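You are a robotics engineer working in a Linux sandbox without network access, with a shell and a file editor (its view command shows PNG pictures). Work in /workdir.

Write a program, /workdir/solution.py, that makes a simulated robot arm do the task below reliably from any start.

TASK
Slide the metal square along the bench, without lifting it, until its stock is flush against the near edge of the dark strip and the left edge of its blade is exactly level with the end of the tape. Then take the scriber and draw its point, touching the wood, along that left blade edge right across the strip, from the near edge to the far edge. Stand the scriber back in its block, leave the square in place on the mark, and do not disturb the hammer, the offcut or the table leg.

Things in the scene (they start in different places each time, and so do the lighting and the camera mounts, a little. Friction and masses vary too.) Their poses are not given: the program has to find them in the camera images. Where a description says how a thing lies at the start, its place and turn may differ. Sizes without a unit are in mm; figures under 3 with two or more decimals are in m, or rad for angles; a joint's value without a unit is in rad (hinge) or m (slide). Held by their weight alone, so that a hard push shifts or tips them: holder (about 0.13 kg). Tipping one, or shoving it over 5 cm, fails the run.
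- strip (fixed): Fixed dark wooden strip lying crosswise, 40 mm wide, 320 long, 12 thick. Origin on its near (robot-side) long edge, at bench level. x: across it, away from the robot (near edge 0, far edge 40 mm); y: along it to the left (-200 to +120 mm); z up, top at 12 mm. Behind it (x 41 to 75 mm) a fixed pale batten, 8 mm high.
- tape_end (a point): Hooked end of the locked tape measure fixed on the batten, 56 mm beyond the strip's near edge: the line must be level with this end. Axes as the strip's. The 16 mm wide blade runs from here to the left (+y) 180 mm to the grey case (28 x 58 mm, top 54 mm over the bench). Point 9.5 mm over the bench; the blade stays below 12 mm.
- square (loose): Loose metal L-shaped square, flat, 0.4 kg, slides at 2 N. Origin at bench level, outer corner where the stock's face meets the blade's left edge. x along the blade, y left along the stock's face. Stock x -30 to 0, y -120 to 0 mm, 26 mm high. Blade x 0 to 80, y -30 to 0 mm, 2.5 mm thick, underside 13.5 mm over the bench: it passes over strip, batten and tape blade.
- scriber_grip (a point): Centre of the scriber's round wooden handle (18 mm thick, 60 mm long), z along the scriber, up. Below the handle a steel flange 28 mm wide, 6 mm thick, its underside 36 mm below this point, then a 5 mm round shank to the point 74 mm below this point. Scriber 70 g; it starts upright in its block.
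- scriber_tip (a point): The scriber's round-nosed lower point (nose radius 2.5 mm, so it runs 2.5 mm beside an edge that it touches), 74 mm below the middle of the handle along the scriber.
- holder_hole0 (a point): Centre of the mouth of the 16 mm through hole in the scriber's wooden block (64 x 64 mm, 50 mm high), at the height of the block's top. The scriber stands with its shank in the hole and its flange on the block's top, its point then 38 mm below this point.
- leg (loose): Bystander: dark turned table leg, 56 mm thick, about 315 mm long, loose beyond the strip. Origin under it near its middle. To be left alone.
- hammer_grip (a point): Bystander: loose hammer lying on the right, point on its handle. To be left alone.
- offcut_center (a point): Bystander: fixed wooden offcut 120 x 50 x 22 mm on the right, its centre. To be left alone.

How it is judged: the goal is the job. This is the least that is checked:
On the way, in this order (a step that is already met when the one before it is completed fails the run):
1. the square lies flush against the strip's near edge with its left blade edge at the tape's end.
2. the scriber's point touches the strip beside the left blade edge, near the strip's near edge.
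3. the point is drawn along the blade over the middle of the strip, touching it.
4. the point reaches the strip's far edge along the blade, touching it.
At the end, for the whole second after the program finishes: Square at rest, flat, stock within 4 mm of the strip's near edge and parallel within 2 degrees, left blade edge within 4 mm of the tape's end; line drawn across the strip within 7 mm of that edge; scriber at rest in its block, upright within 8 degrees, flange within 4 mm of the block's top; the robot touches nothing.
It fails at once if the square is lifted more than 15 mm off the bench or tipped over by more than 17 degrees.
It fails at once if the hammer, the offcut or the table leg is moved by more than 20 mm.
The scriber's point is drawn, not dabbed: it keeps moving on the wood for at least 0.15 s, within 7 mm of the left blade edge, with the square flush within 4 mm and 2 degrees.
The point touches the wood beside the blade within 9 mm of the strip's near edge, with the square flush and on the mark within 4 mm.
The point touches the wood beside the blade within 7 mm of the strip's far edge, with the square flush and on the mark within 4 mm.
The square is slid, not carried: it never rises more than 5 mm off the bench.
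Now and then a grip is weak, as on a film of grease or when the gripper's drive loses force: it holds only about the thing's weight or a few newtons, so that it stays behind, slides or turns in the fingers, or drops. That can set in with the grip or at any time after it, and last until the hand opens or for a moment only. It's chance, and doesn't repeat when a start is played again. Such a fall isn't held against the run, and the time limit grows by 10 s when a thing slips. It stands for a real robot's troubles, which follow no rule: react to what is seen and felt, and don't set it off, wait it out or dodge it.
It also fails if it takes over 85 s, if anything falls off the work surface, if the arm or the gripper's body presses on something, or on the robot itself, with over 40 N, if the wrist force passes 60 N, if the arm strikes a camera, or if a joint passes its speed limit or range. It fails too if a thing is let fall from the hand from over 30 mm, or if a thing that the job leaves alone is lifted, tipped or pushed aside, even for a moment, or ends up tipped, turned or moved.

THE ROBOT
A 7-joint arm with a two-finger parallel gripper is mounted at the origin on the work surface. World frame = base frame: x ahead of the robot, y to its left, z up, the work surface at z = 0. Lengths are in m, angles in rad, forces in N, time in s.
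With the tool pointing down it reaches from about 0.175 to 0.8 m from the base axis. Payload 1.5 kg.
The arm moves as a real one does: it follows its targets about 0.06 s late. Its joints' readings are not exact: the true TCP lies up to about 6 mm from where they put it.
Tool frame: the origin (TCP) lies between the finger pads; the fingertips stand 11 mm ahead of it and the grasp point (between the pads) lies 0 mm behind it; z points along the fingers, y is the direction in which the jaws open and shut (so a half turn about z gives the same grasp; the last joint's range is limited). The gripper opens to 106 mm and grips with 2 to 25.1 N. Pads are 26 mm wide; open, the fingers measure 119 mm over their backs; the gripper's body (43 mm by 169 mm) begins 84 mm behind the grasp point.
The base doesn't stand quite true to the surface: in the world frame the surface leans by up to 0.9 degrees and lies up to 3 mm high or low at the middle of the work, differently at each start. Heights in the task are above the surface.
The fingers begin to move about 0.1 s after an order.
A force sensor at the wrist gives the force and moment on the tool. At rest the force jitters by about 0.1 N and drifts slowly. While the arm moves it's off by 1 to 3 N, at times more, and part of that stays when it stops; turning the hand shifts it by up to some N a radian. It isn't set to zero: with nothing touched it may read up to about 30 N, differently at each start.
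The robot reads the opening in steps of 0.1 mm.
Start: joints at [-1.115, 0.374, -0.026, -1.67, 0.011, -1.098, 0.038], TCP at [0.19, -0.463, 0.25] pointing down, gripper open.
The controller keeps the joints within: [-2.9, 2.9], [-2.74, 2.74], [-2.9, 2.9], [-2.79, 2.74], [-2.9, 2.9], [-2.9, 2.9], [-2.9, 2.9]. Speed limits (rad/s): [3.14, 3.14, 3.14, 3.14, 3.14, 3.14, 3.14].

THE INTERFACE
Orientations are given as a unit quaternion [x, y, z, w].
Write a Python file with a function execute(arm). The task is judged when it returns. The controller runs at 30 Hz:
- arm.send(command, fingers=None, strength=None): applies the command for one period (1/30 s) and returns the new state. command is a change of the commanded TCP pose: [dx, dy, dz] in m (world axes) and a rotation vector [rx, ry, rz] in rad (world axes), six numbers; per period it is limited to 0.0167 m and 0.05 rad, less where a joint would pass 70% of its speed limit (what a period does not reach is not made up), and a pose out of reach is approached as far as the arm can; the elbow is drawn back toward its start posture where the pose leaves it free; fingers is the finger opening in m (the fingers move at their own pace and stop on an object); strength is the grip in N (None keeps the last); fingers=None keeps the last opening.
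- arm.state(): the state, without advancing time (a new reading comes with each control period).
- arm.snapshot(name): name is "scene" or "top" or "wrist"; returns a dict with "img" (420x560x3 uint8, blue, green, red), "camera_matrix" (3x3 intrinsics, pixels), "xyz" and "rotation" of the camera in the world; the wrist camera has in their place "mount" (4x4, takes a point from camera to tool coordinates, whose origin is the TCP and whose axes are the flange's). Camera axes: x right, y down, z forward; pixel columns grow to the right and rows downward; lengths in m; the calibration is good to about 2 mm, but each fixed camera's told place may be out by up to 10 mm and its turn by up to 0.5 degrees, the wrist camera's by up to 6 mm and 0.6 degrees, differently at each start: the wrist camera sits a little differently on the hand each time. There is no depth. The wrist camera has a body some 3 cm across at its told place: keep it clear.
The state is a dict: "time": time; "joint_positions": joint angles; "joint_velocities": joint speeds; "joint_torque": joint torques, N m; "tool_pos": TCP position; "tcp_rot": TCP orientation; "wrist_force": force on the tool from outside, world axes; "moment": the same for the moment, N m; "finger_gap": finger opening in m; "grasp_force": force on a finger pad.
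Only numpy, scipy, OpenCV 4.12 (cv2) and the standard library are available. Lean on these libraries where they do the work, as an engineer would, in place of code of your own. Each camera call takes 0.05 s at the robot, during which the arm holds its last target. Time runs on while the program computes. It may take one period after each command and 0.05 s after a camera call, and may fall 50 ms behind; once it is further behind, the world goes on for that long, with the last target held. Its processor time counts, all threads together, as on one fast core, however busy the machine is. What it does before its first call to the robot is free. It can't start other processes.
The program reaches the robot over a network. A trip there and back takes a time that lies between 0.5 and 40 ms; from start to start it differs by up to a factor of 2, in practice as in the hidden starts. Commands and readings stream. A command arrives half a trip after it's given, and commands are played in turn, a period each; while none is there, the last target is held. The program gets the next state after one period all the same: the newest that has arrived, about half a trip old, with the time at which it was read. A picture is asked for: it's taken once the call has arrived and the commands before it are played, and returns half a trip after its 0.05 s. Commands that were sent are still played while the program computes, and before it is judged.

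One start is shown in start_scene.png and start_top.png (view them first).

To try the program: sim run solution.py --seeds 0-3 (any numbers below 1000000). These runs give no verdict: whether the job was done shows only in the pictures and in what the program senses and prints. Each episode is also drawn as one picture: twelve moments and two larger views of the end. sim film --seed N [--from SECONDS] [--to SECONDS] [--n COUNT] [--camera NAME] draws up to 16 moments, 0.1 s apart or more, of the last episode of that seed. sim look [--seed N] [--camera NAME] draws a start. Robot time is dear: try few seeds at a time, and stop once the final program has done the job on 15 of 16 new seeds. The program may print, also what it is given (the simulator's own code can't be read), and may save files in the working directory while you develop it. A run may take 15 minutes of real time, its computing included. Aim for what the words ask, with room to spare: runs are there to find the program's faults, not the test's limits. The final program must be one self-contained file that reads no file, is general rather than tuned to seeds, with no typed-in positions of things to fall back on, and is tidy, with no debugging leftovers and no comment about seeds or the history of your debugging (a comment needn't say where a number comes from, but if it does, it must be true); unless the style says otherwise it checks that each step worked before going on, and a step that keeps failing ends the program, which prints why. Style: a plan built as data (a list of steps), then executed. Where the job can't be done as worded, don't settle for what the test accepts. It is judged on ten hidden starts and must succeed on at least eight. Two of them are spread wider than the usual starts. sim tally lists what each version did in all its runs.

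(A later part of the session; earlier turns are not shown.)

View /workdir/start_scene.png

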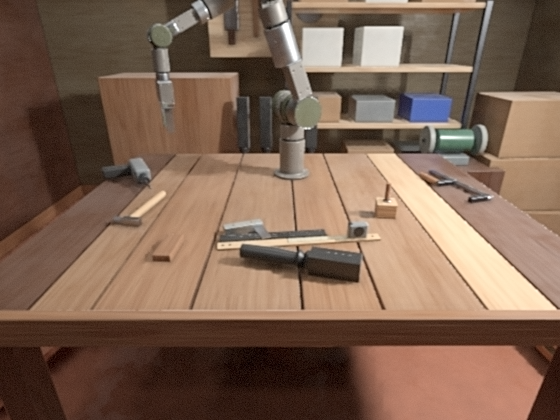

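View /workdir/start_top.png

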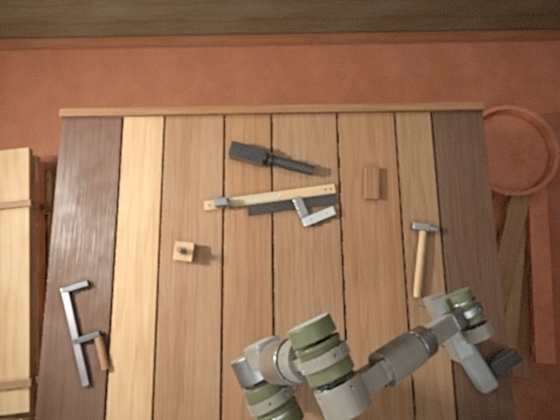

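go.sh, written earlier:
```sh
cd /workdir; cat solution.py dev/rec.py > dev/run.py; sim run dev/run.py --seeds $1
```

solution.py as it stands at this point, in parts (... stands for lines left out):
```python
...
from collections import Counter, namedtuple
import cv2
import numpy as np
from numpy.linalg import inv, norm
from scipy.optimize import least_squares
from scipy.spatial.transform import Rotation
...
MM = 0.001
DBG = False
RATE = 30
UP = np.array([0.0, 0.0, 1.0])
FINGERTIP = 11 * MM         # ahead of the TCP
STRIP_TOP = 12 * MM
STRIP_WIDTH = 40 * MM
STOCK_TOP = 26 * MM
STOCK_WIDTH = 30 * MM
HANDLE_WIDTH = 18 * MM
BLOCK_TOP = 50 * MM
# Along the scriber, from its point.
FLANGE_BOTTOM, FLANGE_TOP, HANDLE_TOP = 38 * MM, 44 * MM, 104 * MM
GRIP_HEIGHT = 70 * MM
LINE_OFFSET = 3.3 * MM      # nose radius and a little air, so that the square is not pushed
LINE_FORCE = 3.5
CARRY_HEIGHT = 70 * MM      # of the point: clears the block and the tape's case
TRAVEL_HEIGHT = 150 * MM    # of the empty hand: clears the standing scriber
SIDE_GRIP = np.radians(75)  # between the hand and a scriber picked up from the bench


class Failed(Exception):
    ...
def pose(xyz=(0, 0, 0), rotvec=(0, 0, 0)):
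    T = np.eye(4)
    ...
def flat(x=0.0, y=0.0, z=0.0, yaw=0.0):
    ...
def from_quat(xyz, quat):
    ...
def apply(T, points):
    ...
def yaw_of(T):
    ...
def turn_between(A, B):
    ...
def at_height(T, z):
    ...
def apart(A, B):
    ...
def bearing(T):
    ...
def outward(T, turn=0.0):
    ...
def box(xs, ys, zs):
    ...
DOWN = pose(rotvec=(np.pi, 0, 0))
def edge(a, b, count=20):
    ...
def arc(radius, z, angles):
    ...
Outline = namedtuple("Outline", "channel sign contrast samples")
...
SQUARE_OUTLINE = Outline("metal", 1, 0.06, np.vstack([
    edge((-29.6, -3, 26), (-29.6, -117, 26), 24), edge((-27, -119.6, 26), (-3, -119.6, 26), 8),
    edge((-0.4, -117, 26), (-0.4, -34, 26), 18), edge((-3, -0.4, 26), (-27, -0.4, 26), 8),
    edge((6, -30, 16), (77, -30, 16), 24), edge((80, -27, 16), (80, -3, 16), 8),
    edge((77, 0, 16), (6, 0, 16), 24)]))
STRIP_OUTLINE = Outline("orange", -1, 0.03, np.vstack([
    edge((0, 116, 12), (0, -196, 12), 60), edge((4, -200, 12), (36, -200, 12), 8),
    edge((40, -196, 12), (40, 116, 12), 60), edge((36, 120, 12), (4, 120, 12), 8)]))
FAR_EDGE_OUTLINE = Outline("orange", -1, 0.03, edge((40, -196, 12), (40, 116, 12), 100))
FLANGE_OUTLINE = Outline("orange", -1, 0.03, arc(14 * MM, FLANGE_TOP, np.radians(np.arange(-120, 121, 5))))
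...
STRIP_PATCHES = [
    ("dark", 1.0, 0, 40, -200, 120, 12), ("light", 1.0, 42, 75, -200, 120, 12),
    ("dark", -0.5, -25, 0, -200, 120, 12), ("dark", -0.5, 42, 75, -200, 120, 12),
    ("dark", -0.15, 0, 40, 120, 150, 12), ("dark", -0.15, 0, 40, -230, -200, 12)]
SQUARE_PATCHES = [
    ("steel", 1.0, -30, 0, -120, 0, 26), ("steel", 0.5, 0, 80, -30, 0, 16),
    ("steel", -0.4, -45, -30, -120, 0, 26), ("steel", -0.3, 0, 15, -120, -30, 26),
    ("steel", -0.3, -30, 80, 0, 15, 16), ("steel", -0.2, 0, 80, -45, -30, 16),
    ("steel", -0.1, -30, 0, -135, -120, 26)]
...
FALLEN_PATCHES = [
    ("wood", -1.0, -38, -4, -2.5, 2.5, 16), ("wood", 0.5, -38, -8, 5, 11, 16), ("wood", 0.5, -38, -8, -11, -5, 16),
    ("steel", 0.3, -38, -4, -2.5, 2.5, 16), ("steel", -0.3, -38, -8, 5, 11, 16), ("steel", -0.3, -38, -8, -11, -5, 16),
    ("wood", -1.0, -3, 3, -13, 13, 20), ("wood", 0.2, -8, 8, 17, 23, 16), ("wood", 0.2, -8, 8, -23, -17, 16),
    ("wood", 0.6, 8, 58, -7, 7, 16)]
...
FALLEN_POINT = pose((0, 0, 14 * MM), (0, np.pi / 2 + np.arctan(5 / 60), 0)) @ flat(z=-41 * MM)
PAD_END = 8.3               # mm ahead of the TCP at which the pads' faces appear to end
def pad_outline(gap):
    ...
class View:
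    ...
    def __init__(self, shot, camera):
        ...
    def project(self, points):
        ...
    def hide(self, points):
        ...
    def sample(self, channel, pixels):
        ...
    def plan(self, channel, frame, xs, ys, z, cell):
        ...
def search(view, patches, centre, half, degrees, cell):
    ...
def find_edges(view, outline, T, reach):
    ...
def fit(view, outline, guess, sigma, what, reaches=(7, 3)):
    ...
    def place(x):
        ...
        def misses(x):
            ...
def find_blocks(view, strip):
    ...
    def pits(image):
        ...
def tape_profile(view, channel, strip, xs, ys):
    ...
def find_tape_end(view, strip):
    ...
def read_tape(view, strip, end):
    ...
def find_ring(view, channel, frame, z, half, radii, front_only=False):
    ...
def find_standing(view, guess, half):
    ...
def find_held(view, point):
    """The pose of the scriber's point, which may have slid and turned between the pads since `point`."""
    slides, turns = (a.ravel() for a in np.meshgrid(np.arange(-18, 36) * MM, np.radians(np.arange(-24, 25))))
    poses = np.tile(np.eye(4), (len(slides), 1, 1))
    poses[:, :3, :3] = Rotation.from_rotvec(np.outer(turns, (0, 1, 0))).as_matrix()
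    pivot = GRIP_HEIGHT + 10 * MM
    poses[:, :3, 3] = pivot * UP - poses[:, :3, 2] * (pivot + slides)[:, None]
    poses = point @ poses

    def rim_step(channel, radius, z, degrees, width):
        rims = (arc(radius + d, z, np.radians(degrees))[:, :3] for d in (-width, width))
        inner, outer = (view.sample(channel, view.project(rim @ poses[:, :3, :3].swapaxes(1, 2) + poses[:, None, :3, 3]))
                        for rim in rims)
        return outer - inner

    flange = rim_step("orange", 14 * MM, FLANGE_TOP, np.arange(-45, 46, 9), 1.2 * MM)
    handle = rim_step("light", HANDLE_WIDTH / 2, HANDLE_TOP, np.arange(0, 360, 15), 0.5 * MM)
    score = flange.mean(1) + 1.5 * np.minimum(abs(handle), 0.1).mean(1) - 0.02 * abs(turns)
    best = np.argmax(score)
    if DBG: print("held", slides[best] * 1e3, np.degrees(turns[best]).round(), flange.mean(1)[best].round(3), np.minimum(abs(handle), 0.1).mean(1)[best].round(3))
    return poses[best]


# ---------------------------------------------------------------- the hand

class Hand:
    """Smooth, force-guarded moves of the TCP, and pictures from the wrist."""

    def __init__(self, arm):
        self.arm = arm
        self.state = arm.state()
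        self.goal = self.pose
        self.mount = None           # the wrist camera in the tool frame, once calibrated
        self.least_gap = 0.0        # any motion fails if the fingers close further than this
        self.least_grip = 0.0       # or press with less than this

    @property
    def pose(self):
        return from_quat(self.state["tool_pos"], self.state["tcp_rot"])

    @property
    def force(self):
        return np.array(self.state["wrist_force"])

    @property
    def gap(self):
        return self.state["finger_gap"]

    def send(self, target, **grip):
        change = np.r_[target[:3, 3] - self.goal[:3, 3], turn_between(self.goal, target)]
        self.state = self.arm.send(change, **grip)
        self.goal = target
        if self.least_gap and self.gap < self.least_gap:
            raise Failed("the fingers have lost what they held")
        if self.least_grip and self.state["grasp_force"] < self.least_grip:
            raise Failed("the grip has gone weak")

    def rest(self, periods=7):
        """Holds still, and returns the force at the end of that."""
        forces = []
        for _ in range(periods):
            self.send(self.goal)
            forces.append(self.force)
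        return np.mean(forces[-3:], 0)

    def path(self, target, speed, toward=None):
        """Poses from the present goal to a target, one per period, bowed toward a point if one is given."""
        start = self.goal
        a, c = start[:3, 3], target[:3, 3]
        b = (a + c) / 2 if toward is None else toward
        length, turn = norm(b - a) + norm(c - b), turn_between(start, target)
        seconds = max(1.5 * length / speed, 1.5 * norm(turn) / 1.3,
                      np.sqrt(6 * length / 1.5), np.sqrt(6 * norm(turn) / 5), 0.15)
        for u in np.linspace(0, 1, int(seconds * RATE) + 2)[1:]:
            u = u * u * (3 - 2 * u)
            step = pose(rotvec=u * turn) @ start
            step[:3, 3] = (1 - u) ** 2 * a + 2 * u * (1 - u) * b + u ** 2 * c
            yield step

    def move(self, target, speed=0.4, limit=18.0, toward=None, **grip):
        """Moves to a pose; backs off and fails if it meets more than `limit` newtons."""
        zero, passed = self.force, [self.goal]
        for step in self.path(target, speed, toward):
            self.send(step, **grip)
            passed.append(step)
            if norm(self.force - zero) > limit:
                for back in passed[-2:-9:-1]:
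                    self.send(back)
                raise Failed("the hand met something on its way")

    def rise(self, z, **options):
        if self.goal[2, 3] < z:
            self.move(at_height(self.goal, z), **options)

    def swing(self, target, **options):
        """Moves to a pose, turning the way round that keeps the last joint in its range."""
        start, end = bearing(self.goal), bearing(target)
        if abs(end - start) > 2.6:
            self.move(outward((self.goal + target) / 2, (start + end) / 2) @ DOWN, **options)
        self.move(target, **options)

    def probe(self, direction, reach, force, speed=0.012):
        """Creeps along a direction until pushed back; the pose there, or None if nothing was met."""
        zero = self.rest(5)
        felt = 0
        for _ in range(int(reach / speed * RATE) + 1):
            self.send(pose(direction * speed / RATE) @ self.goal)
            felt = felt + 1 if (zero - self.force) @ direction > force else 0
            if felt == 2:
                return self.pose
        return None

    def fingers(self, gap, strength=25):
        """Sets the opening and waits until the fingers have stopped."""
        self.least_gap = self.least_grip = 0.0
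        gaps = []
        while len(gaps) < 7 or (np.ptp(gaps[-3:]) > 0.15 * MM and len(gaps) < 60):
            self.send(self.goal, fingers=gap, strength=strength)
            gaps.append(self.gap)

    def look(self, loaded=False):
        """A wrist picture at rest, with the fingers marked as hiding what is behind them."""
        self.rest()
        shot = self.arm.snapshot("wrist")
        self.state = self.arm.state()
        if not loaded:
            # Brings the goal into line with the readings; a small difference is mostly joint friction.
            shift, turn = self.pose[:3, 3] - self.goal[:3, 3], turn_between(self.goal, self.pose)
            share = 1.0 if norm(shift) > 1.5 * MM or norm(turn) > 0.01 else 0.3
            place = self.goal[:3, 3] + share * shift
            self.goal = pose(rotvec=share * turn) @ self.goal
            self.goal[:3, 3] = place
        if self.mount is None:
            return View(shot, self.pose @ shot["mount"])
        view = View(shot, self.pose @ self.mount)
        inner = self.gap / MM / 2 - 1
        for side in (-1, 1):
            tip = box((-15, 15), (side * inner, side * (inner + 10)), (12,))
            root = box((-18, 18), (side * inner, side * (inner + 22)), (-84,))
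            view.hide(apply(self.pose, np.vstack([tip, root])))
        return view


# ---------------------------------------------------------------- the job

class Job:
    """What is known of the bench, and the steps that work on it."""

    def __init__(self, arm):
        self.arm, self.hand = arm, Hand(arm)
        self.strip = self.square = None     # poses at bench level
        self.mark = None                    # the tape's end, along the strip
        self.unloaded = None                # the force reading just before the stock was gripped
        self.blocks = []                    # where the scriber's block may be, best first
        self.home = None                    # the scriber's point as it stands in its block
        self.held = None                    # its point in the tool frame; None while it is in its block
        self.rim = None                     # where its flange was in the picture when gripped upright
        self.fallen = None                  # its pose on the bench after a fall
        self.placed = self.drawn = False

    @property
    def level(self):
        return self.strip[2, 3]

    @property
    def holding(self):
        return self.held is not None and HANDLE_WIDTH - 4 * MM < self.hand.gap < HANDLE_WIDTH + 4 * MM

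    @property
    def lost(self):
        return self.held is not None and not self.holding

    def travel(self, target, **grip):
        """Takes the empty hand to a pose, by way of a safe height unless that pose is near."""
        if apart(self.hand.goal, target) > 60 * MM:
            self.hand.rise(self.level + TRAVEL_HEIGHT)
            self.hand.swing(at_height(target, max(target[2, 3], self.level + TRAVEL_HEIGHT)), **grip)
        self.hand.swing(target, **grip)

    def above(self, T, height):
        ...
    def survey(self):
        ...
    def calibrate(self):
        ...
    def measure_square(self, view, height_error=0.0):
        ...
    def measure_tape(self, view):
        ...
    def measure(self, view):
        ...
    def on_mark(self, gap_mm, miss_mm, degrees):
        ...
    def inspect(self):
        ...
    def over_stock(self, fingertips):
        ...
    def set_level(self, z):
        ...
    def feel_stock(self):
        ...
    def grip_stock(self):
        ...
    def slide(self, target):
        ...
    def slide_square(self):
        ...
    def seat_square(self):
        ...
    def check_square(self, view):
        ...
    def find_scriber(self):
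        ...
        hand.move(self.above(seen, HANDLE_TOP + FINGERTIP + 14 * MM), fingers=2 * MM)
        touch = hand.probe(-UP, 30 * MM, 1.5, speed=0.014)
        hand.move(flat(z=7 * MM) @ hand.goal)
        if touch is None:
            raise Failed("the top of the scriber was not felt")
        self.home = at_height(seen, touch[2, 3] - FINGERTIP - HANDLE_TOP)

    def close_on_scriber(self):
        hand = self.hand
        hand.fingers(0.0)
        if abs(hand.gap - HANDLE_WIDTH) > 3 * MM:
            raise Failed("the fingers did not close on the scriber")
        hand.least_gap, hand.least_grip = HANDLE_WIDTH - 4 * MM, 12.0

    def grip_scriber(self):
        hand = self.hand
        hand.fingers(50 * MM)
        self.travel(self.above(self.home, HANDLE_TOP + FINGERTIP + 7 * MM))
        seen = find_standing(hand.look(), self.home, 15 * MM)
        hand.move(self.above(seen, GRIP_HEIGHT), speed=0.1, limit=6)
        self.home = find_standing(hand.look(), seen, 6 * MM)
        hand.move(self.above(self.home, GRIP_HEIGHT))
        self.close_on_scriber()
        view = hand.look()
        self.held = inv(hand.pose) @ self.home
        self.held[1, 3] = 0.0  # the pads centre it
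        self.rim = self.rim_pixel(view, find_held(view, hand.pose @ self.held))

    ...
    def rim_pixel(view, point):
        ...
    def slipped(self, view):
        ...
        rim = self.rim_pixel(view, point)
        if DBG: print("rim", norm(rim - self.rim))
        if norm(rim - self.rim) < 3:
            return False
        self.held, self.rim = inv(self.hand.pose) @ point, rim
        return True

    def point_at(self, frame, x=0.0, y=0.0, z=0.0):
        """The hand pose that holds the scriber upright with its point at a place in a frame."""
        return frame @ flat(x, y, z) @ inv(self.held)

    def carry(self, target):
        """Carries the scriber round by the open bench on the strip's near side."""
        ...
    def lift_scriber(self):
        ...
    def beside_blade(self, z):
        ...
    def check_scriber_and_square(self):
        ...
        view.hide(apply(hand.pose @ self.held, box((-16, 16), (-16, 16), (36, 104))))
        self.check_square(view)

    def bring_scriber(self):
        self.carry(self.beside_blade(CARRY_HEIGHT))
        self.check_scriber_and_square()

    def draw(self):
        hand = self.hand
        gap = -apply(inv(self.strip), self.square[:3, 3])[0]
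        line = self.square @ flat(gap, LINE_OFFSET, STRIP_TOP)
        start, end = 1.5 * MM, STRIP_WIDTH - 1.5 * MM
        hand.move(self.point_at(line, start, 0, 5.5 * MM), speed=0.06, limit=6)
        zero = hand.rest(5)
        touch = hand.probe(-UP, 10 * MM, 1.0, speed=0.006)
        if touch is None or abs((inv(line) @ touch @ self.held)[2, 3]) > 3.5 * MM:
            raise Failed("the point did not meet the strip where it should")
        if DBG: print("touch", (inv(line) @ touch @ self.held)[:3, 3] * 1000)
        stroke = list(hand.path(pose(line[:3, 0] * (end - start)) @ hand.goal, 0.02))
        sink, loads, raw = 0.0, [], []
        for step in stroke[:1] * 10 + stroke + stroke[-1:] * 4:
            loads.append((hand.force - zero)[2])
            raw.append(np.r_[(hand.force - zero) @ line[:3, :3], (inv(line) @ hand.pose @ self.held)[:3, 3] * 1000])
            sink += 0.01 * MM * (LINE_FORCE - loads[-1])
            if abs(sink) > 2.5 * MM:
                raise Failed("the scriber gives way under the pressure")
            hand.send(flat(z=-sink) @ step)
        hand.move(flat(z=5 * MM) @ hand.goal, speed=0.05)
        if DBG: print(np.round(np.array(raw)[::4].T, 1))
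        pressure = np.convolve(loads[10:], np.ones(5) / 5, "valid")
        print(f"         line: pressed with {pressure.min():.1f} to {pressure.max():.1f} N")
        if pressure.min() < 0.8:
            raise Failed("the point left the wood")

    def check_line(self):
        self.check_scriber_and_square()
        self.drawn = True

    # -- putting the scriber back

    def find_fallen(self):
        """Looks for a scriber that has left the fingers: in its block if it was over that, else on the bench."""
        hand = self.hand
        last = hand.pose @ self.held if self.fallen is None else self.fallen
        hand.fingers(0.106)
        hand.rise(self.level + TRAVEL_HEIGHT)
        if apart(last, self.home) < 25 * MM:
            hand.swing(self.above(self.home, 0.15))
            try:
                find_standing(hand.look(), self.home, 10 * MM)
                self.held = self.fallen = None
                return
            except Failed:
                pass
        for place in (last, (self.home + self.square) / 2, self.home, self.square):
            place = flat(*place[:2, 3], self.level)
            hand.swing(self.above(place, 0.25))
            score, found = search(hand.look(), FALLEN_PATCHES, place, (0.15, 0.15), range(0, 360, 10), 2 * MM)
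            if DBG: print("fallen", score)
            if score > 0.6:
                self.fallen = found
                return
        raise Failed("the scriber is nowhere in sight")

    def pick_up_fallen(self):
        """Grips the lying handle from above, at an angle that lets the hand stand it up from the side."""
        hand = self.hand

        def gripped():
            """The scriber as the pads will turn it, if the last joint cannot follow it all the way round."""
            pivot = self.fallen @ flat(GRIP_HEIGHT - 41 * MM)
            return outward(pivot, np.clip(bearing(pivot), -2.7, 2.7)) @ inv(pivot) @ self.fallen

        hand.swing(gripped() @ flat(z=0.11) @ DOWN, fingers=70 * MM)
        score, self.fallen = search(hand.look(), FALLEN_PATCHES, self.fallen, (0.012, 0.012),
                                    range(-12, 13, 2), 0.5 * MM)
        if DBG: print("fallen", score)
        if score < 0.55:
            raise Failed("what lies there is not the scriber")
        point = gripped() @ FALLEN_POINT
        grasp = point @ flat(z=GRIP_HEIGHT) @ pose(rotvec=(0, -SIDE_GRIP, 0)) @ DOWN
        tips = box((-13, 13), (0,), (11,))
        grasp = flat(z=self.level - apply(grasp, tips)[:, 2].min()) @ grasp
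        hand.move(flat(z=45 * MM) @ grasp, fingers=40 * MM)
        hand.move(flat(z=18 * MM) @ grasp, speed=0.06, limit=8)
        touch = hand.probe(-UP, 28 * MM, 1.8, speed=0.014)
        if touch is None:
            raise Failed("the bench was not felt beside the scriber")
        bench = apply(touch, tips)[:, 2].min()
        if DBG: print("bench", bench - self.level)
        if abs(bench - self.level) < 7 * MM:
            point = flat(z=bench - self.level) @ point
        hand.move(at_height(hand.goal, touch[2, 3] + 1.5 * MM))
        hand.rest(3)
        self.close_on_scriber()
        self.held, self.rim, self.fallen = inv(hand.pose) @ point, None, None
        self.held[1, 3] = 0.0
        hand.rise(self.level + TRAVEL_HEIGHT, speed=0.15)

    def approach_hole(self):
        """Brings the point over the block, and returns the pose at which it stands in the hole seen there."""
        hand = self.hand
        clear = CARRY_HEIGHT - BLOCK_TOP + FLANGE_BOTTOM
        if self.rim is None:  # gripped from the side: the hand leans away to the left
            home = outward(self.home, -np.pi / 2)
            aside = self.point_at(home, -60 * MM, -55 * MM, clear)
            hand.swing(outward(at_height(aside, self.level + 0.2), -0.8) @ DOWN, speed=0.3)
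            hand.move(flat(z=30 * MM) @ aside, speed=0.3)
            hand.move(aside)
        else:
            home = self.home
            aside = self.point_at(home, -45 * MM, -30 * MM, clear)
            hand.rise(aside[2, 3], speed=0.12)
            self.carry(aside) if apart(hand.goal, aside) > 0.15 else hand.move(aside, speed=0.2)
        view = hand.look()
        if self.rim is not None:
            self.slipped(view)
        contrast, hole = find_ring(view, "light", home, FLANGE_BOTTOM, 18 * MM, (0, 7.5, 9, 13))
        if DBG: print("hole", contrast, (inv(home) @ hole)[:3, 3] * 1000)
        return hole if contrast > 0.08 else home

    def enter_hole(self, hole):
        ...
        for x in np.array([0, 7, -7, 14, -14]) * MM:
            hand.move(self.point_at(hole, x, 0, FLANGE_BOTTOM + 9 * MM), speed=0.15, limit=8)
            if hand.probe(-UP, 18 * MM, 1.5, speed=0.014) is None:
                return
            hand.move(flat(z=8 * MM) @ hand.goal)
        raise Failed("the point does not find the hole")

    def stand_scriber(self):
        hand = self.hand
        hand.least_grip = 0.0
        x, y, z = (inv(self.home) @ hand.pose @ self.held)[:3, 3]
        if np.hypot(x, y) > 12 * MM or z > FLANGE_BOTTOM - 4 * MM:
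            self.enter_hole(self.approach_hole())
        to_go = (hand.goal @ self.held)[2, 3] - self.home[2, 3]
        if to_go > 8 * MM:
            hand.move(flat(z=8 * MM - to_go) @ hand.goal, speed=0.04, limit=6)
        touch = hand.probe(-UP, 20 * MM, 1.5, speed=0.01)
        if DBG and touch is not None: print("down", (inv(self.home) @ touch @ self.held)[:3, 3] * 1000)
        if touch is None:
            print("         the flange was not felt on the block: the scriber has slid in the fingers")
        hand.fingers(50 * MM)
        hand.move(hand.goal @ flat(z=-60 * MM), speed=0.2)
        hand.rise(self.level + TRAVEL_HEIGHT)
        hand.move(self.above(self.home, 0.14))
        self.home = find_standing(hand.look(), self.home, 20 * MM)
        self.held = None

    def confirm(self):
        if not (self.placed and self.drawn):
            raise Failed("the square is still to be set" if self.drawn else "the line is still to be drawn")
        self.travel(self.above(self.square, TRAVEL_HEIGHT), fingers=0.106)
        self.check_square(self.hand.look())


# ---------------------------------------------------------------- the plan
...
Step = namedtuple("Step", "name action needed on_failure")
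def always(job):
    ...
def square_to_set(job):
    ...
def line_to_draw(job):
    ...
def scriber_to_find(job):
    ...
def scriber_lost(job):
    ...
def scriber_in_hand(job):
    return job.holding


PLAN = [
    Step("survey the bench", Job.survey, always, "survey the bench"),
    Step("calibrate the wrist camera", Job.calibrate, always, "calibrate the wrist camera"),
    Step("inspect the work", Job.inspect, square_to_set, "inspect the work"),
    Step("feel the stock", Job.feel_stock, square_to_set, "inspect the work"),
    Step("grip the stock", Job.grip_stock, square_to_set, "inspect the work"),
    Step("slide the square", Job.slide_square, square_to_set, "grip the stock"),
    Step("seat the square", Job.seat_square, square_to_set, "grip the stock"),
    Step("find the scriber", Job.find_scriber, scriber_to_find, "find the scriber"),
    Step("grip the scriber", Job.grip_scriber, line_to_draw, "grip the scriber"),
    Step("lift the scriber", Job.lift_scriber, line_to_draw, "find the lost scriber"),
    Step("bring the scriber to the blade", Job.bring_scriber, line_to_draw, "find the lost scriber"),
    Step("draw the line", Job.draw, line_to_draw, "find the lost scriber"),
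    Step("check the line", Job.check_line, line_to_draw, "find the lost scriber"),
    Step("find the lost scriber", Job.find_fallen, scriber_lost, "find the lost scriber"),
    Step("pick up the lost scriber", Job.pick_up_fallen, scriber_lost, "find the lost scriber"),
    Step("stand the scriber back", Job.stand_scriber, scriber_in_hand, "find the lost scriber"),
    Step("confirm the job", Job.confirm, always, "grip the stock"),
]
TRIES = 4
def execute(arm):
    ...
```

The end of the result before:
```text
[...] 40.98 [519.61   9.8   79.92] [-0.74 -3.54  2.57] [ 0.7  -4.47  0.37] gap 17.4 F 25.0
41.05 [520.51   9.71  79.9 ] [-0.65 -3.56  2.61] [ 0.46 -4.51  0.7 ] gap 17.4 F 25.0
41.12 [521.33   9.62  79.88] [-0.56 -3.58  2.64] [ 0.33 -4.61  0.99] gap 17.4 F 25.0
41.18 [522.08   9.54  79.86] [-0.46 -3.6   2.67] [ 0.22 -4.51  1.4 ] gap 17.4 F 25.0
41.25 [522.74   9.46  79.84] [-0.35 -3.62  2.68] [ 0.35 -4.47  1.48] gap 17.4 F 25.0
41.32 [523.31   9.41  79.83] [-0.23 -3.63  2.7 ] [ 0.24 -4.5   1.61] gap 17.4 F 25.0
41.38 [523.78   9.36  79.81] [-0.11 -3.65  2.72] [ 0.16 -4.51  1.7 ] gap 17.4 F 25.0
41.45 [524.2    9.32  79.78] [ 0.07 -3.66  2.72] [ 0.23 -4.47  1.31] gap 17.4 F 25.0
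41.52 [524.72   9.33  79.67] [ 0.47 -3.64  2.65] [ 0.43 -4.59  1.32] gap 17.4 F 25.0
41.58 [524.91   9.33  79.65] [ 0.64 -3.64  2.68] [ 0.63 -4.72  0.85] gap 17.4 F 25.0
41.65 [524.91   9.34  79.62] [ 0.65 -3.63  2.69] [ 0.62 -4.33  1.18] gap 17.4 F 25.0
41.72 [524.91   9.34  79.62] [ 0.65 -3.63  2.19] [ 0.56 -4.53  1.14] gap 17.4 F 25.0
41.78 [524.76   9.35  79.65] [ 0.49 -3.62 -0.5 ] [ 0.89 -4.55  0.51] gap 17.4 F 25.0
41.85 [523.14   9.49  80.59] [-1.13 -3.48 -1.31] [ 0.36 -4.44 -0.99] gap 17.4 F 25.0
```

```bash
cd /workdir; cat > dev/stroke.py <<'E'

def _strokes(j):
    hand=j.hand
    gap = -apply(inv(j.strip), j.square[:3, 3])[0]
    line = j.square @ flat(gap, LINE_OFFSET, STRIP_TOP)
    for F,kp,ki,sp in [(3.5,.12,.003,.02),(3.5,.2,.003,.02),(3,.12,.002,.032),(3,.07,.002,.02)]:
        hand.move(j.point_at(line, 1.5*MM, 0, 5.5 * MM), speed=0.06, limit=6)
        zero = hand.rest(5)
        touch = hand.probe(-UP, 10 * MM, 1.0, speed=0.006)
        stroke = list(hand.path(pose(line[:3, 0] * .037) @ hand.goal, sp))
        I=0;load=1.5;raw=[]
        for step in stroke[:1] * 10 + stroke + stroke[-1:] * 4:
            load+=.5*((hand.force - zero)[2]-load); I+=ki*MM*(F-load)
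            raw.append(np.r_[(hand.force - zero) @ line[:3, :3], (inv(line) @ hand.pose @ j.held)[:3, 3] * 1000])
            hand.send(at_height(step,hand.pose[2,3]-kp*MM*(F-load)-I))
        print(F,kp,ki,sp,I*1e3);print(np.round(np.array(raw)[::4].T, 1)[[0,2,3,4,5]])
        hand.move(flat(z=5 * MM) @ hand.goal, speed=0.05)
    z=(inv(line)@touch@j.held)[2,3]
    hand.move(j.point_at(line, 6*MM, 4*MM, z+.6*MM), speed=0.04)
    zero=hand.rest(10);raw=[]
    for i in range(60):
        hand.send(pose(-line[:3,1]*.12*MM)@hand.goal)
        raw.append(np.r_[(hand.force - zero) @ line[:3, :3], (inv(line) @ hand.pose @ j.held)[:3, 3] * 1000])
    print(np.round(np.array(raw)[::2].T, 1)[[1,2,4]])
PLAN=PLAN[:11]+[Step('s',_strokes,always,'s')]
E
cat solution.py dev/stroke.py dev/rec.py > dev/run.py; sim run dev/run.py --seeds 3-4 | grep -v -e done -e flange
```

```text
seed 3: ran (50.93 s)
  peaks (forces smoothed over 0.04 s; joint_speed as a share of its limit): {'wrist_N': 8.68, 'joint_speed': 0.58}
  printed:
             square: gap 1.9 mm, -0.2 mm off the mark, turned 0.1 deg
             square: gap 0.2 mm, -0.2 mm off the mark, turned -0.1 deg
    held 1.0 0.0 0.128 0.063
    held 0.0 1.0 0.139 0.063
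    rim 1.6373566358248488
    held 1.0 -1.0 0.136 0.063
    rim 0.9753548216569448
             square: gap 0.8 mm, -0.1 mm off the mark, turned -0.1 deg
    3.5 0.12 0.003 0.02 0.04391725008638971
    [[-0.2 -0.4 -0.1 -0.2 -0.2 -0.2 -1.  -1.5 -1.3 -1.2 -1.1 -1.3 -1.5 -1.2 -1.2 -1.6 -1.1 -1.2 -1.2 -1.2 -1.1 -0.9  0.   0.6  1.1]
     [ 1.3  2.2  2.4  2.8  2.9  3.5  4.1  3.9  4.1  3.9  4.   4.5  4.2  4.   3.9  4.3  4.1  3.8  3.8  4.1  3.4  3.7  3.4  1.1  0.4]
     [ 1.6  1.7  1.7  1.7  1.7  1.6  2.3  4.   6.1  8.3 10.7 13.2 15.8 18.4 21.1 23.7 26.3 28.8 31.  33.1 34.9 36.4 38.  39.  39.2]
     [-0.1 -0.1 -0.1 -0.1 -0.1 -0.1 -0.1 -0.3 -0.3 -0.2 -0.1 -0.   0.   0.   0.   0.   0.   0.   0.   0.   0.   0.   0.2  0.8  0.6]
     [-0.2 -0.3 -0.3 -0.3 -0.3 -0.4 -0.4 -0.4 -0.4 -0.4 -0.3 -0.3 -0.3 -0.3 -0.2 -0.2 -0.2 -0.1 -0.1 -0.1 -0.1 -0.  -0.3 -0.9 -1.6]]
    3.5 0.2 0.003 0.02 0.0659206364943642
    [[-0.3 -0.7 -0.7 -0.6 -0.4 -0.4 -1.3 -1.4 -1.3 -1.2 -1.4 -1.4 -1.1 -1.3 -1.6 -1.3 -1.1 -0.9 -1.2 -1.  -1.1 -1.   0.3  0.5  1.1]
     [ 2.   2.8  2.9  3.   2.9  3.9  3.9  4.   4.1  3.7  3.8  4.1  3.3  3.9  3.6  3.9  3.7  3.7  3.7  3.5  3.5  3.5  0.7  0.8  0.4]
     [ 1.6  1.7  1.7  1.8  1.7  1.6  2.1  3.7  5.9  8.3 10.7 13.2 15.8 18.5 21.1 23.7 26.3 28.7 31.  33.1 34.9 36.4 38.  39.1 39.2]
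     [-0.1 -0.1 -0.1 -0.1 -0.1 -0.1 -0.2 -0.6 -0.5 -0.2  0.1  0.3  0.5  0.5  0.3  0.1  0.  -0.  -0.  -0.  -0.   0.   0.2  0.6  0.6]
     [-0.2 -0.3 -0.3 -0.3 -0.3 -0.4 -0.4 -0.4 -0.4 -0.3 -0.3 -0.3 -0.2 -0.2 -0.2 -0.2 -0.1 -0.1 -0.1 -0.1 -0.  -0.  -0.2 -1.  -1.9]]
    3 0.12 0.002 0.032 0.0017336753354641962
    [[-0.2 -0.5 -0.7 -0.3 -0.3 -0.9 -1.3 -1.8 -2.  -1.6 -1.5 -1.1 -1.2 -1.1 -1.3 -0.4  0.3]
     [ 1.3  2.2  2.1  2.2  2.9  3.7  3.8  3.8  4.1  4.   4.   3.5  3.8  3.7  3.5  2.4  0.8]
     [ 1.5  1.6  1.7  1.7  1.5  2.2  4.9  8.6 12.6 16.9 21.2 25.4 29.3 32.8 35.7 38.1 39.2]
     [-0.1 -0.1 -0.1 -0.1 -0.1 -0.2 -0.7 -0.3  0.   0.3  0.5  0.4  0.2  0.   0.   0.2  0.7]
     [-0.2 -0.3 -0.3 -0.3 -0.3 -0.4 -0.3 -0.3 -0.3 -0.2 -0.2 -0.1 -0.1 -0.1 -0.  -0.2 -0.9]]
    3 0.07 0.002 0.02 0.014874658162035957
    [[-0.4 -0.4 -0.6 -0.5 -0.2 -0.3 -1.1 -1.  -1.  -1.3 -1.3 -1.3 -1.2 -1.2 -1.2 -1.5 -1.4 -1.  -1.4 -1.3 -1.  -0.8 -0.2  0.3  0.7]
     [ 1.4  2.4  2.2  2.4  1.8  3.   3.4  3.3  3.5  3.6  3.4  3.6  3.4  3.6  3.7  3.7  3.3  3.5  3.2  3.2  3.3  3.1  1.   1.   0.7]
     [ 1.5  1.6  1.6  1.6  1.6  1.5  2.3  4.   6.1  8.4 10.7 13.2 15.8 18.5 21.1 23.7 26.3 28.7 31.  33.1 34.9 36.4 37.9 38.9 39.1]
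     [-0.1 -0.1 -0.1 -0.1 -0.1 -0.1 -0.2 -0.6 -0.4 -0.1  0.1  0.2  0.4  0.5  0.3  0.1  0.  -0.  -0.   0.   0.   0.   0.2  0.5  0.5]
     [-0.2 -0.3 -0.3 -0.3 -0.3 -0.3 -0.3 -0.3 -0.3 -0.3 -0.3 -0.3 -0.2 -0.2 -0.2 -0.2 -0.1 -0.1 -0.1 -0.  -0.  -0.  -0.2 -0.6 -1.1]]
    [[-0.2  0.1  0.2  0.1  0.2 -0.   0.   0.   0.   0.1  0.1  0.2  0.4  0.3  0.2  0.2  0.5  0.2  0.1  0.5  0.5  0.5  0.4  0.8  1.   1.1  1.2  1.2  1.   1.1]
     [ 0.   0.3  0.1  0.2  0.4  0.1  0.2  0.2  0.2  0.2  0.2  0.   0.1  0.1  0.2  0.2  0.1  0.2  0.2  0.3  0.2 -0.   0.2  0.3  0.4  0.4  0.4  0.4  0.6  0.4]
     [ 4.   4.   3.9  3.9  3.9  3.7  3.3  2.9  2.5  2.1  1.8  1.6  1.3  1.   0.8  0.6  0.3  0.1 -0.2 -0.5 -0.7 -0.9 -0.9 -1.  -1.1 -1.2 -1.5 -1.9 -2.1 -2.4]]
    log 11
seed 4: ran (55.25 s)
  peaks (forces smoothed over 0.04 s; joint_speed as a share of its limit): {'wrist_N': 9.32, 'joint_speed': 0.59}
  printed:
             square: gap 2.3 mm, -0.2 mm off the mark, turned -0.0 deg
             square: gap -0.8 mm, -0.0 mm off the mark, turned 0.2 deg
     20.4 s  grip the scriber: FAILED, the grip has gone weak
    held 2.0 1.0 0.098 0.062
    held 1.0 2.0 0.114 0.059
    rim 1.5688369056692768
    held 3.0 -1.0 0.138 0.066
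    rim 2.6134844323155613
             square: gap 0.4 mm, -0.2 mm off the mark, turned 0.3 deg
    3.5 0.12 0.003 0.02 -0.04744125884844922
    [[-0.3 -0.5 -0.5 -0.2 -0.3 -0.4 -0.7 -0.9 -1.3 -1.1 -1.2 -1.3 -1.2 -1.4 -1.2 -0.9 -1.2 -1.1 -1.2 -1.4 -0.8 -1.1 -0.9 -0.9 -0.8]
     [ 2.2  3.   3.2  3.3  3.4  3.8  4.4  4.4  4.   4.6  4.1  4.1  4.2  3.7  3.6  4.1  3.2  3.6  3.5  3.5  3.3  3.6  3.3  3.4  3. ]
     [ 1.6  1.8  1.8  1.7  1.7  1.5  2.1  3.7  5.8  8.1 10.5 13.  15.6 18.2 20.9 23.5 26.1 28.6 30.9 33.  34.8 36.3 37.4 38.2 38.4]
     [-0.2 -0.2 -0.2 -0.2 -0.2 -0.2 -0.2 -0.4 -0.4 -0.4 -0.3 -0.2 -0.1 -0.1 -0.1 -0.1 -0.1 -0.1 -0.1 -0.1 -0.1 -0.1 -0.1 -0.1 -0.1]
     [-1.4 -1.5 -1.5 -1.5 -1.5 -1.5 -1.6 -1.6 -1.6 -1.7 -1.7 -1.7 -1.8 -1.8 -1.8 -1.8 -1.9 -1.9 -1.9 -2.  -2.  -2.  -2.  -2.  -2. ]]
    3.5 0.2 0.003 0.02 -0.030331306038335677
    [[-0.4 -0.5 -0.4 -0.4 -0.5 -0.4 -0.8 -1.3 -1.3 -1.5 -1.7 -1.5 -1.4 -1.2 -1.2 -1.5 -1.5 -1.2 -0.9 -1.5 -0.9 -0.9 -1.3 -0.9 -1.1]
     [ 1.7  2.4  2.6  2.8  3.1  4.7  4.6  4.3  4.1  4.   4.   4.1  3.8  3.8  3.9  3.9  4.   3.6  3.4  3.6  3.3  3.2  3.6  3.5  3.4]
     [ 1.6  1.7  1.7  1.7  1.7  1.6  2.1  3.7  5.8  8.1 10.5 13.  15.6 18.2 20.9 23.5 26.1 28.6 30.9 32.9 34.8 36.3 37.4 38.1 38.5]
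     [-0.2 -0.2 -0.2 -0.2 -0.2 -0.2 -0.2 -0.3 -0.1 -0.  -0.1 -0.1 -0.1 -0.1 -0.1 -0.1 -0.1 -0.1 -0.1 -0.1 -0.1 -0.1 -0.1 -0.1 -0.1]
     [-1.3 -1.5 -1.5 -1.5 -1.5 -1.6 -1.6 -1.6 -1.6 -1.6 -1.7 -1.7 -1.7 -1.8 -1.8 -1.8 -1.9 -1.9 -1.9 -1.9 -2.  -2.  -2.  -2.  -2. ]]
    3 0.12 0.002 0.032 -0.040997821654622485
    [[-0.2 -0.4 -0.5 -0.3 -0.2 -1.2 -1.2 -1.2 -1.6 -1.6 -1.5 -1.8 -1.1 -1.2 -0.8 -0.6 -0.7]
     [ 1.7  2.8  2.7  2.8  3.3  3.9  3.9  4.   3.9  3.9  3.4  4.   3.4  3.4  3.2  3.2  2.9]
     [ 1.6  1.7  1.7  1.7  1.5  2.1  4.7  8.3 12.3 16.5 20.8 25.1 29.1 32.6 35.5 37.5 38.5]
     [-0.2 -0.2 -0.2 -0.2 -0.2 -0.2 -0.2 -0.1 -0.  -0.1 -0.2 -0.2 -0.1 -0.1 -0.1 -0.1 -0.1]
     [-1.3 -1.4 -1.4 -1.4 -1.5 -1.5 -1.6 -1.6 -1.7 -1.7 -1.8 -1.9 -1.9 -1.9 -2.  -2.  -2. ]]
    3 0.07 0.002 0.02 -0.055052262273814774
    [[-0.5 -0.5 -0.6 -0.5 -0.5 -0.5 -1.3 -1.1 -1.4 -1.3 -1.2 -1.5 -0.8 -1.6 -1.2 -1.2 -1.4 -1.5 -1.3 -1.1 -0.6 -0.5 -1.  -1.  -0.7]
     [ 1.5  2.7  2.6  2.5  2.3  3.1  3.9  3.8  4.   4.2  3.7  3.5  3.9  3.8  3.4  3.5  3.3  3.5  3.2  3.7  2.8  2.8  3.   2.9  3.1]
     [ 1.6  1.7  1.7  1.7  1.6  1.5  2.1  3.8  5.9  8.2 10.5 13.  15.6 18.2 20.9 23.5 26.1 28.6 30.8 32.9 34.7 36.3 37.4 38.1 38.4]
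     [-0.2 -0.2 -0.2 -0.2 -0.2 -0.2 -0.2 -0.3 -0.1 -0.  -0.1 -0.1 -0.2 -0.2 -0.1 -0.1 -0.1 -0.1 -0.1 -0.1 -0.1 -0.1 -0.1 -0.1 -0.1]
     [-1.3 -1.4 -1.4 -1.4 -1.4 -1.5 -1.5 -1.6 -1.6 -1.6 -1.7 -1.7 -1.7 -1.8 -1.8 -1.8 -1.8 -1.9 -1.9 -1.9 -1.9 -2.  -2.  -2.  -2. ]]
    [[ 0.1 -0.1 -0.1 -0.1 -0.3 -0.   0.1 -0.3 -0.1 -0.3 -0.3 -0.1 -0.4 -0.2 -0.1 -0.  -0.1 -0.  -0.1 -0.1  0.  -0.1 -0.   0.2  0.3  0.6  0.8  1.1  1.2  1.3]
     [ 0.  -0.2 -0.2 -0.2 -0.1 -0.1 -0.2 -0.1 -0.2 -0.2 -0.1 -0.2 -0.1 -0.2 -0.1  0.1 -0.  -0.1 -0.1 -0.1 -0.   0.   0.1  0.   0.1  0.1 -0.1 -0.1 -0.2 -0.2]
     [ 3.8  3.8  3.8  3.7  3.7  3.7  3.3  2.8  2.4  2.   1.7  1.5  1.2  0.9  0.7  0.4  0.2 -0.1 -0.3 -0.5 -0.8 -1.  -1.2 -1.2 -1.3 -1.4 -1.4 -1.5 -1.8 -2.2]]
    log 12
seed 3 drawn, picture: /workdir/pics/film_19_3.png
seed 4 drawn, picture: /workdir/pics/film_19_4.png
2 run
```

```bash
cd /workdir; python3 - <<'E'
s=open('solution.py').read()
def rep(a,b):
    global s
    assert s.count(a)==1,(s.count(a),a)
    s=s.replace(a,b)
def between(a,b,new):
    global s
    i=s.index(a);j=s.index(b,i)
    s=s[:i]+new+s[j:]
rep("LINE_OFFSET = 3.3","LINE_OFFSET = 3.1")
rep('''    """The pose of the scriber's point, which may have slid and turned between the pads since `point`."""''',
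    '''    """How far the scriber has slid and turned between the pads since `point`, and its point's pose now."""''')
rep("    return poses[best]","    return slides[best], turns[best], poses[best]")
between("        self.held = None                    #","        self.placed = self.drawn",'''        self.held = None                    # its point in the tool frame; None while it is in its block
        self.side_grip = False              # it was picked up from the bench
        self.over_hole = False              # it is held in line with its hole
        self.loose = None                   # its last known pose, once it has left the fingers
''')
between("    @property\n    def holding","    def travel",'''    @property
    def lost(self):
        return self.loose is not None or (self.held is not None and self.hand.gap < HANDLE_WIDTH - 4 * MM)

''')
between("    def close_on_scriber","    def point_at",'''    def close_on_scriber(self, point):
        hand = self.hand
        hand.fingers(0.0)
        if abs(hand.gap - HANDLE_WIDTH) > 3 * MM:
            raise Failed("the fingers did not close on the scriber")
        hand.least_gap, hand.least_grip = HANDLE_WIDTH - 4 * MM, 12.0
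        hand.rest(3)
        self.held, self.loose = inv(hand.pose) @ point, None
        self.held[1, 3] = 0.0  # the pads centre it

    def grip_scriber(self):
        hand = self.hand
        hand.fingers(50 * MM)
        self.travel(self.above(self.home, HANDLE_TOP + FINGERTIP + 7 * MM))
        seen = find_standing(hand.look(), self.home, 15 * MM)
        hand.move(self.above(seen, GRIP_HEIGHT), speed=0.1, limit=6)
        self.home = find_standing(hand.look(), seen, 6 * MM)
        hand.move(self.above(self.home, GRIP_HEIGHT))
        self.close_on_scriber(self.home)
        self.side_grip, self.over_hole = False, True

    def slipped(self, view):
        """Whether the scriber has moved in the fingers; if so, its new pose is noted."""
        slide, turn, point = find_held(view, self.hand.pose @ self.held)
        if abs(slide) < 4.5 * MM and abs(turn) < np.radians(4.5):
            return False
        print(f"         scriber: slid {slide / MM:.0f} mm and turned {np.degrees(turn):.0f} deg in the fingers")
        self.held = inv(self.hand.pose) @ point
        return True

''')
rep('''        self.carry(self.beside_blade(CARRY_HEIGHT))''','''        self.over_hole = False
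        self.carry(self.beside_blade(CARRY_HEIGHT))''')
between("    def draw(self)","    def check_line",'''    def draw(self):
        """Sets the point down at the near edge and draws until it is felt to run off the far edge."""
        hand = self.hand
        line = self.square @ flat(0, LINE_OFFSET, STRIP_TOP)

        def point():
            return (inv(line) @ hand.pose @ self.held)[:3, 3]

        hand.move(self.point_at(line, 1 * MM, 0, 6 * MM), speed=0.06, limit=6)
        zero = hand.rest(5)[2]
        if hand.probe(-UP, 10.5 * MM, 1.0, speed=0.006) is None or abs(point()[2]) > 4 * MM:
            raise Failed("the point did not meet the strip where it should")
        start = point()
        if DBG: print("touch", start * 1000)
        stroke = list(hand.path(pose(line[:3, 0] * (STRIP_WIDTH + 5 * MM)) @ hand.goal, 0.022))
        load, bias, loads = 1.5, 0.0, []
        for i, step in enumerate(stroke[:1] * 10 + stroke):
            load += 0.5 * (hand.force[2] - zero - load)
            if i >= 10 and load < 0.5 * LINE_FORCE:
                break
            if start[2] - point()[2] > 2.5 * MM:
                raise Failed("the scriber gives way under the pressure")
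            # The arm builds up force for as long as its target lies below the wood,
            # so the target is set from the measured height.
            bias += 0.002 * MM * (LINE_FORCE - load)
            hand.send(at_height(step, hand.pose[2, 3] - 0.14 * MM * (LINE_FORCE - load) - bias))
            loads.append(load)
        end, ran_off = point(), load < 0.5 * LINE_FORCE
        hand.move(flat(z=6 * MM) @ hand.goal, speed=0.05)
        if DBG: print("end", end * 1000, np.round(loads[8::4], 1))
        print(f"         line: drawn from {start[0] / MM:.0f} to {end[0] / MM:.0f} mm with {np.median(loads):.1f} N")
        if end[0] < STRIP_WIDTH - 4 * MM:
            raise Failed("the point left the wood too soon")
        if not ran_off:
            raise Failed("the point did not reach the far edge")

''')
rep('''        last = hand.pose @ self.held if self.fallen is None else self.fallen
''','''        if self.loose is None:
            self.loose = hand.pose @ self.held
''')
rep("apart(last, self.home)","apart(self.loose, self.home)")
rep("for place in (last,","for place in (self.loose,")
rep("self.held = self.fallen = None","self.held = self.loose = None")
between("        self.close_on_scriber()\n        self.held, self.rim","        hand.rise(self.level + TRAVEL_HEIGHT, speed",'''        self.close_on_scriber(point)
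        self.side_grip, self.over_hole = True, False
''')
s=s.replace("self.fallen","self.loose")
rep("if self.rim is None:  # gripped from the side: the hand","if self.side_grip:  # the hand")
rep("if self.rim is not None:","if not self.side_grip:")
rep("            self.carry(aside) if apart(hand.goal, aside) > 0.15 else hand.move(aside, speed=0.2)\n",'''            if apart(hand.goal, aside) > 0.15:
                self.carry(aside)
            else:
                hand.move(aside, speed=0.2)
''')
between("    def stand_scriber","    def confirm",'''    def stand_scriber(self):
        hand = self.hand
        hand.least_grip = 0.0
        if not self.over_hole:
            self.enter_hole(self.approach_hole())
            self.over_hole = True
        elif not self.side_grip:
            self.slipped(hand.look(loaded=True))
        to_go = (hand.goal @ self.held)[2, 3] - self.home[2, 3]
        if to_go > 8 * MM:
            hand.move(flat(z=8 * MM - to_go) @ hand.goal, speed=0.04, limit=6)
        # A weak grip gives way instead of pushing back, so reaching the end of this is as good as a touch.
        touch = hand.probe(-UP, 20 * MM, 1.5, speed=0.01)
        if DBG and touch is not None: print("down", (inv(self.home) @ touch @ self.held)[:3, 3] * 1000)
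        self.loose = self.home
        hand.fingers(50 * MM)
        hand.move(hand.goal @ flat(z=-60 * MM), speed=0.2)
        hand.rise(self.level + TRAVEL_HEIGHT)
        hand.move(self.above(self.home, TRAVEL_HEIGHT - 12 * MM))
        self.home = find_standing(hand.look(), self.home, 20 * MM)
        self.held = self.loose = None

''')
rep("    return job.holding","    return job.held is not None")
open('solution.py','w').write(s)
E
cat > dev/inject.py <<'E'

# development only: opens the fingers once, at a chosen moment while the scriber is held
import random as _r
_send=Hand.send; _J={}
def _wrap(name,lo,hi):
    f=getattr(Job,name)
    def g(j):
        if 'done' not in _J and 'at' not in _J:
            _J['at']=j.hand.state['time']+lo+(hi-lo)*((j.home[0,3]*1e4)%1)
        f(j)
    i=[k for k,s in enumerate(PLAN) if s.action is f][0]; PLAN[i]=PLAN[i]._replace(action=g)
def _s(self,target,**grip):
    t=self.state['time']
    if 'at' in _J and t>_J['at']:
        if 'done' not in _J: _J['done']=t; print('INJECT',t)
        if t<_J['at']+.45:
            keep=self.least_gap,self.least_grip; self.least_gap=self.least_grip=0
            try: _send(self,target,fingers=.0195)
            finally: self.least_gap,self.least_grip=keep
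            if t>_J['at']+.2 and self.least_grip: raise Failed('the grip has gone weak (injected)')
            return
        del _J['at']; grip['fingers']=0.0
    _send(self,target,**grip)
Hand.send=_s
E
cat > dev/inj.sh <<'E'
cd /workdir; (cat solution.py dev/inject.py; echo "_wrap('$2',$3,$4)"; cat dev/rec.py) > dev/run.py; sim run dev/run.py --seeds $1 | grep -v -e '^    flange' -e drawn,
E
bash dev/go.sh 10-12 | grep -v '^    flange'
```

```text
seed 10: ran (64.66 s, 0.14 s of it while the program computed)
  peaks (forces smoothed over 0.04 s; joint_speed as a share of its limit): {'wrist_N': 8.48, 'joint_speed': 0.55}
  printed:
      0.0 s  survey the bench: done
      0.4 s  calibrate the wrist camera: done
      2.6 s  inspect the work: done
      6.4 s  feel the stock: done
      8.3 s  grip the stock: done
             square: gap 1.5 mm, 0.9 mm off the mark, turned 0.0 deg
             square: gap 2.5 mm, 0.3 mm off the mark, turned -0.0 deg
     10.3 s  slide the square: done
             square: gap -0.6 mm, 0.5 mm off the mark, turned 0.1 deg
     12.7 s  seat the square: done
     17.9 s  find the scriber: done
     20.8 s  grip the scriber: done
    held 2.0 1.0 0.129 0.068
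     22.0 s  lift the scriber: done
    held 3.0 0.0 0.141 0.067
             square: gap 0.5 mm, 0.5 mm off the mark, turned 0.2 deg
     25.3 s  bring the scriber to the blade: done
    touch [ 1.26 -0.17 -0.81]
    end [ 3.01 -0.03 -3.17] [2.  1.8 2.1 1.9 1.8]
             line: drawn from 1 to 3 mm with 1.9 N
     28.7 s  draw the line: FAILED, the point left the wood too soon
    held 0.0 4.0 0.142 0.06
    hole 0.4640207290649414 [0.5 0.5 0. ]
    down [ 0.82  0.82 -3.08]
     38.2 s  stand the scriber back: done
     38.2 s  confirm the job: FAILED, the line is still to be drawn
     40.8 s  grip the scriber: done
    held 1.0 1.0 0.134 0.062
     42.0 s  lift the scriber: done
    held 3.0 -1.0 0.139 0.068
             square: gap 0.5 mm, 0.6 mm off the mark, turned 0.2 deg
     45.3 s  bring the scriber to the blade: done
    touch [ 1.15 -0.1  -0.83]
    end [40.85  0.17 -1.87] [3.6 3.9 3.9 3.8 3.4 3.4 3.1 3.6 3.4 3.7 3.3 3.6 3.6 3.5 3.4 3.5 3.5 3.2 3.4]
             line: drawn from 1 to 41 mm with 3.5 N
     50.6 s  draw the line: done
    held 3.0 -1.0 0.139 0.067
             square: gap 0.5 mm, 0.6 mm off the mark, turned 0.2 deg
     51.7 s  check the line: done
    held 2.0 1.0 0.145 0.06
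    hole 0.4661877751350403 [-0.5 -0.5  0. ]
    down [ 0.04 -0.17 -0.03]
     60.6 s  stand the scriber back: done
             square: gap 0.5 mm, 0.9 mm off the mark, turned -0.0 deg
     63.3 s  confirm the job: done
    The job is done.
    log 15
seed 11: ran (44.53 s, 0.12 s of it while the program computed)
  peaks (forces smoothed over 0.04 s; joint_speed as a share of its limit): {'wrist_N': 9.03, 'joint_speed': 0.55}
  printed:
      0.0 s  survey the bench: done
      0.4 s  calibrate the wrist camera: done
      2.7 s  inspect the work: done
      6.3 s  feel the stock: done
      8.2 s  grip the stock: done
             square: gap 1.9 mm, -0.6 mm off the mark, turned 0.2 deg
     10.3 s  slide the square: done
             square: gap -0.2 mm, -0.6 mm off the mark, turned 0.1 deg
     12.6 s  seat the square: done
     18.1 s  find the scriber: done
     20.9 s  grip the scriber: done
    held 0.0 1.0 0.132 0.067
     22.1 s  lift the scriber: done
    held 1.0 -2.0 0.134 0.061
             square: gap 1.1 mm, -0.6 mm off the mark, turned -0.0 deg
     25.3 s  bring the scriber to the blade: done
    touch [ 1.13 -0.02 -0.87]
    end [39.95  0.19 -1.26] [2.6 2.8 3.1 3.4 3.8 4.2 3.9 4.1 3.8 3.7 3.9 3.6 3.8 3.5 3.6 3.7 3.5 3.3 3.4]
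             line: drawn from 1 to 40 mm with 3.6 N
     30.6 s  draw the line: done
    held 1.0 -2.0 0.139 0.064
             square: gap 1.0 mm, -0.5 mm off the mark, turned 0.1 deg
     31.7 s  check the line: done
    held 1.0 0.0 0.15 0.068
    hole 0.5461407899856567 [ 0.5 -0.   0. ]
    down [ 0.94  0.46 -0.03]
     40.4 s  stand the scriber back: done
             square: gap 0.9 mm, -0.3 mm off the mark, turned 0.0 deg
     43.2 s  confirm the job: done
    The job is done.
    log 13
seed 12: ran (46.53 s, 0.12 s of it while the program computed)
  peaks (forces smoothed over 0.04 s; joint_speed as a share of its limit): {'wrist_N': 8.36, 'joint_speed': 0.55}
  printed:
      0.0 s  survey the bench: done
      0.5 s  calibrate the wrist camera: done
      3.0 s  inspect the work: done
      6.4 s  feel the stock: done
      8.4 s  grip the stock: done
             square: gap 2.6 mm, -0.9 mm off the mark, turned 0.2 deg
             square: gap 1.4 mm, 1.0 mm off the mark, turned -0.1 deg
             square: gap 2.1 mm, 0.4 mm off the mark, turned 0.0 deg
     12.2 s  slide the square: done
             square: gap 0.2 mm, 0.5 mm off the mark, turned 0.0 deg
     14.5 s  seat the square: done
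     20.1 s  find the scriber: done
     22.9 s  grip the scriber: done
    held -1.0 1.0 0.097 0.068
     24.2 s  lift the scriber: done
    held 0.0 -1.0 0.157 0.08
             square: gap 1.2 mm, 0.4 mm off the mark, turned 0.0 deg
     27.2 s  bring the scriber to the blade: done
    touch [ 1.14 -0.03 -0.88]
    end [40.98  0.31 -1.27] [3.  3.4 3.5 3.3 3.6 3.6 3.7 3.5 3.8 4.  3.9 4.1 3.9 4.  3.8 3.8 3.7 3.6 3.9]
             line: drawn from 1 to 41 mm with 3.7 N
     32.6 s  draw the line: done
    held 0.0 -2.0 0.164 0.08
             square: gap 1.2 mm, 0.5 mm off the mark, turned 0.0 deg
     33.7 s  check the line: done
    held -1.0 1.0 0.094 0.065
    hole 0.45836880803108215 [1. 0. 0.]
    down [ 1.   0.3 -0. ]
     42.4 s  stand the scriber back: done
             square: gap 1.3 mm, 0.3 mm off the mark, turned 0.0 deg
     45.2 s  confirm the job: done
    The job is done.
    log 14
seed 10 drawn, picture: /workdir/pics/film_22_10.png
seed 11 drawn, picture: /workdir/pics/film_22_11.png
seed 12 drawn, picture: /workdir/pics/film_22_12.png
3 run
```

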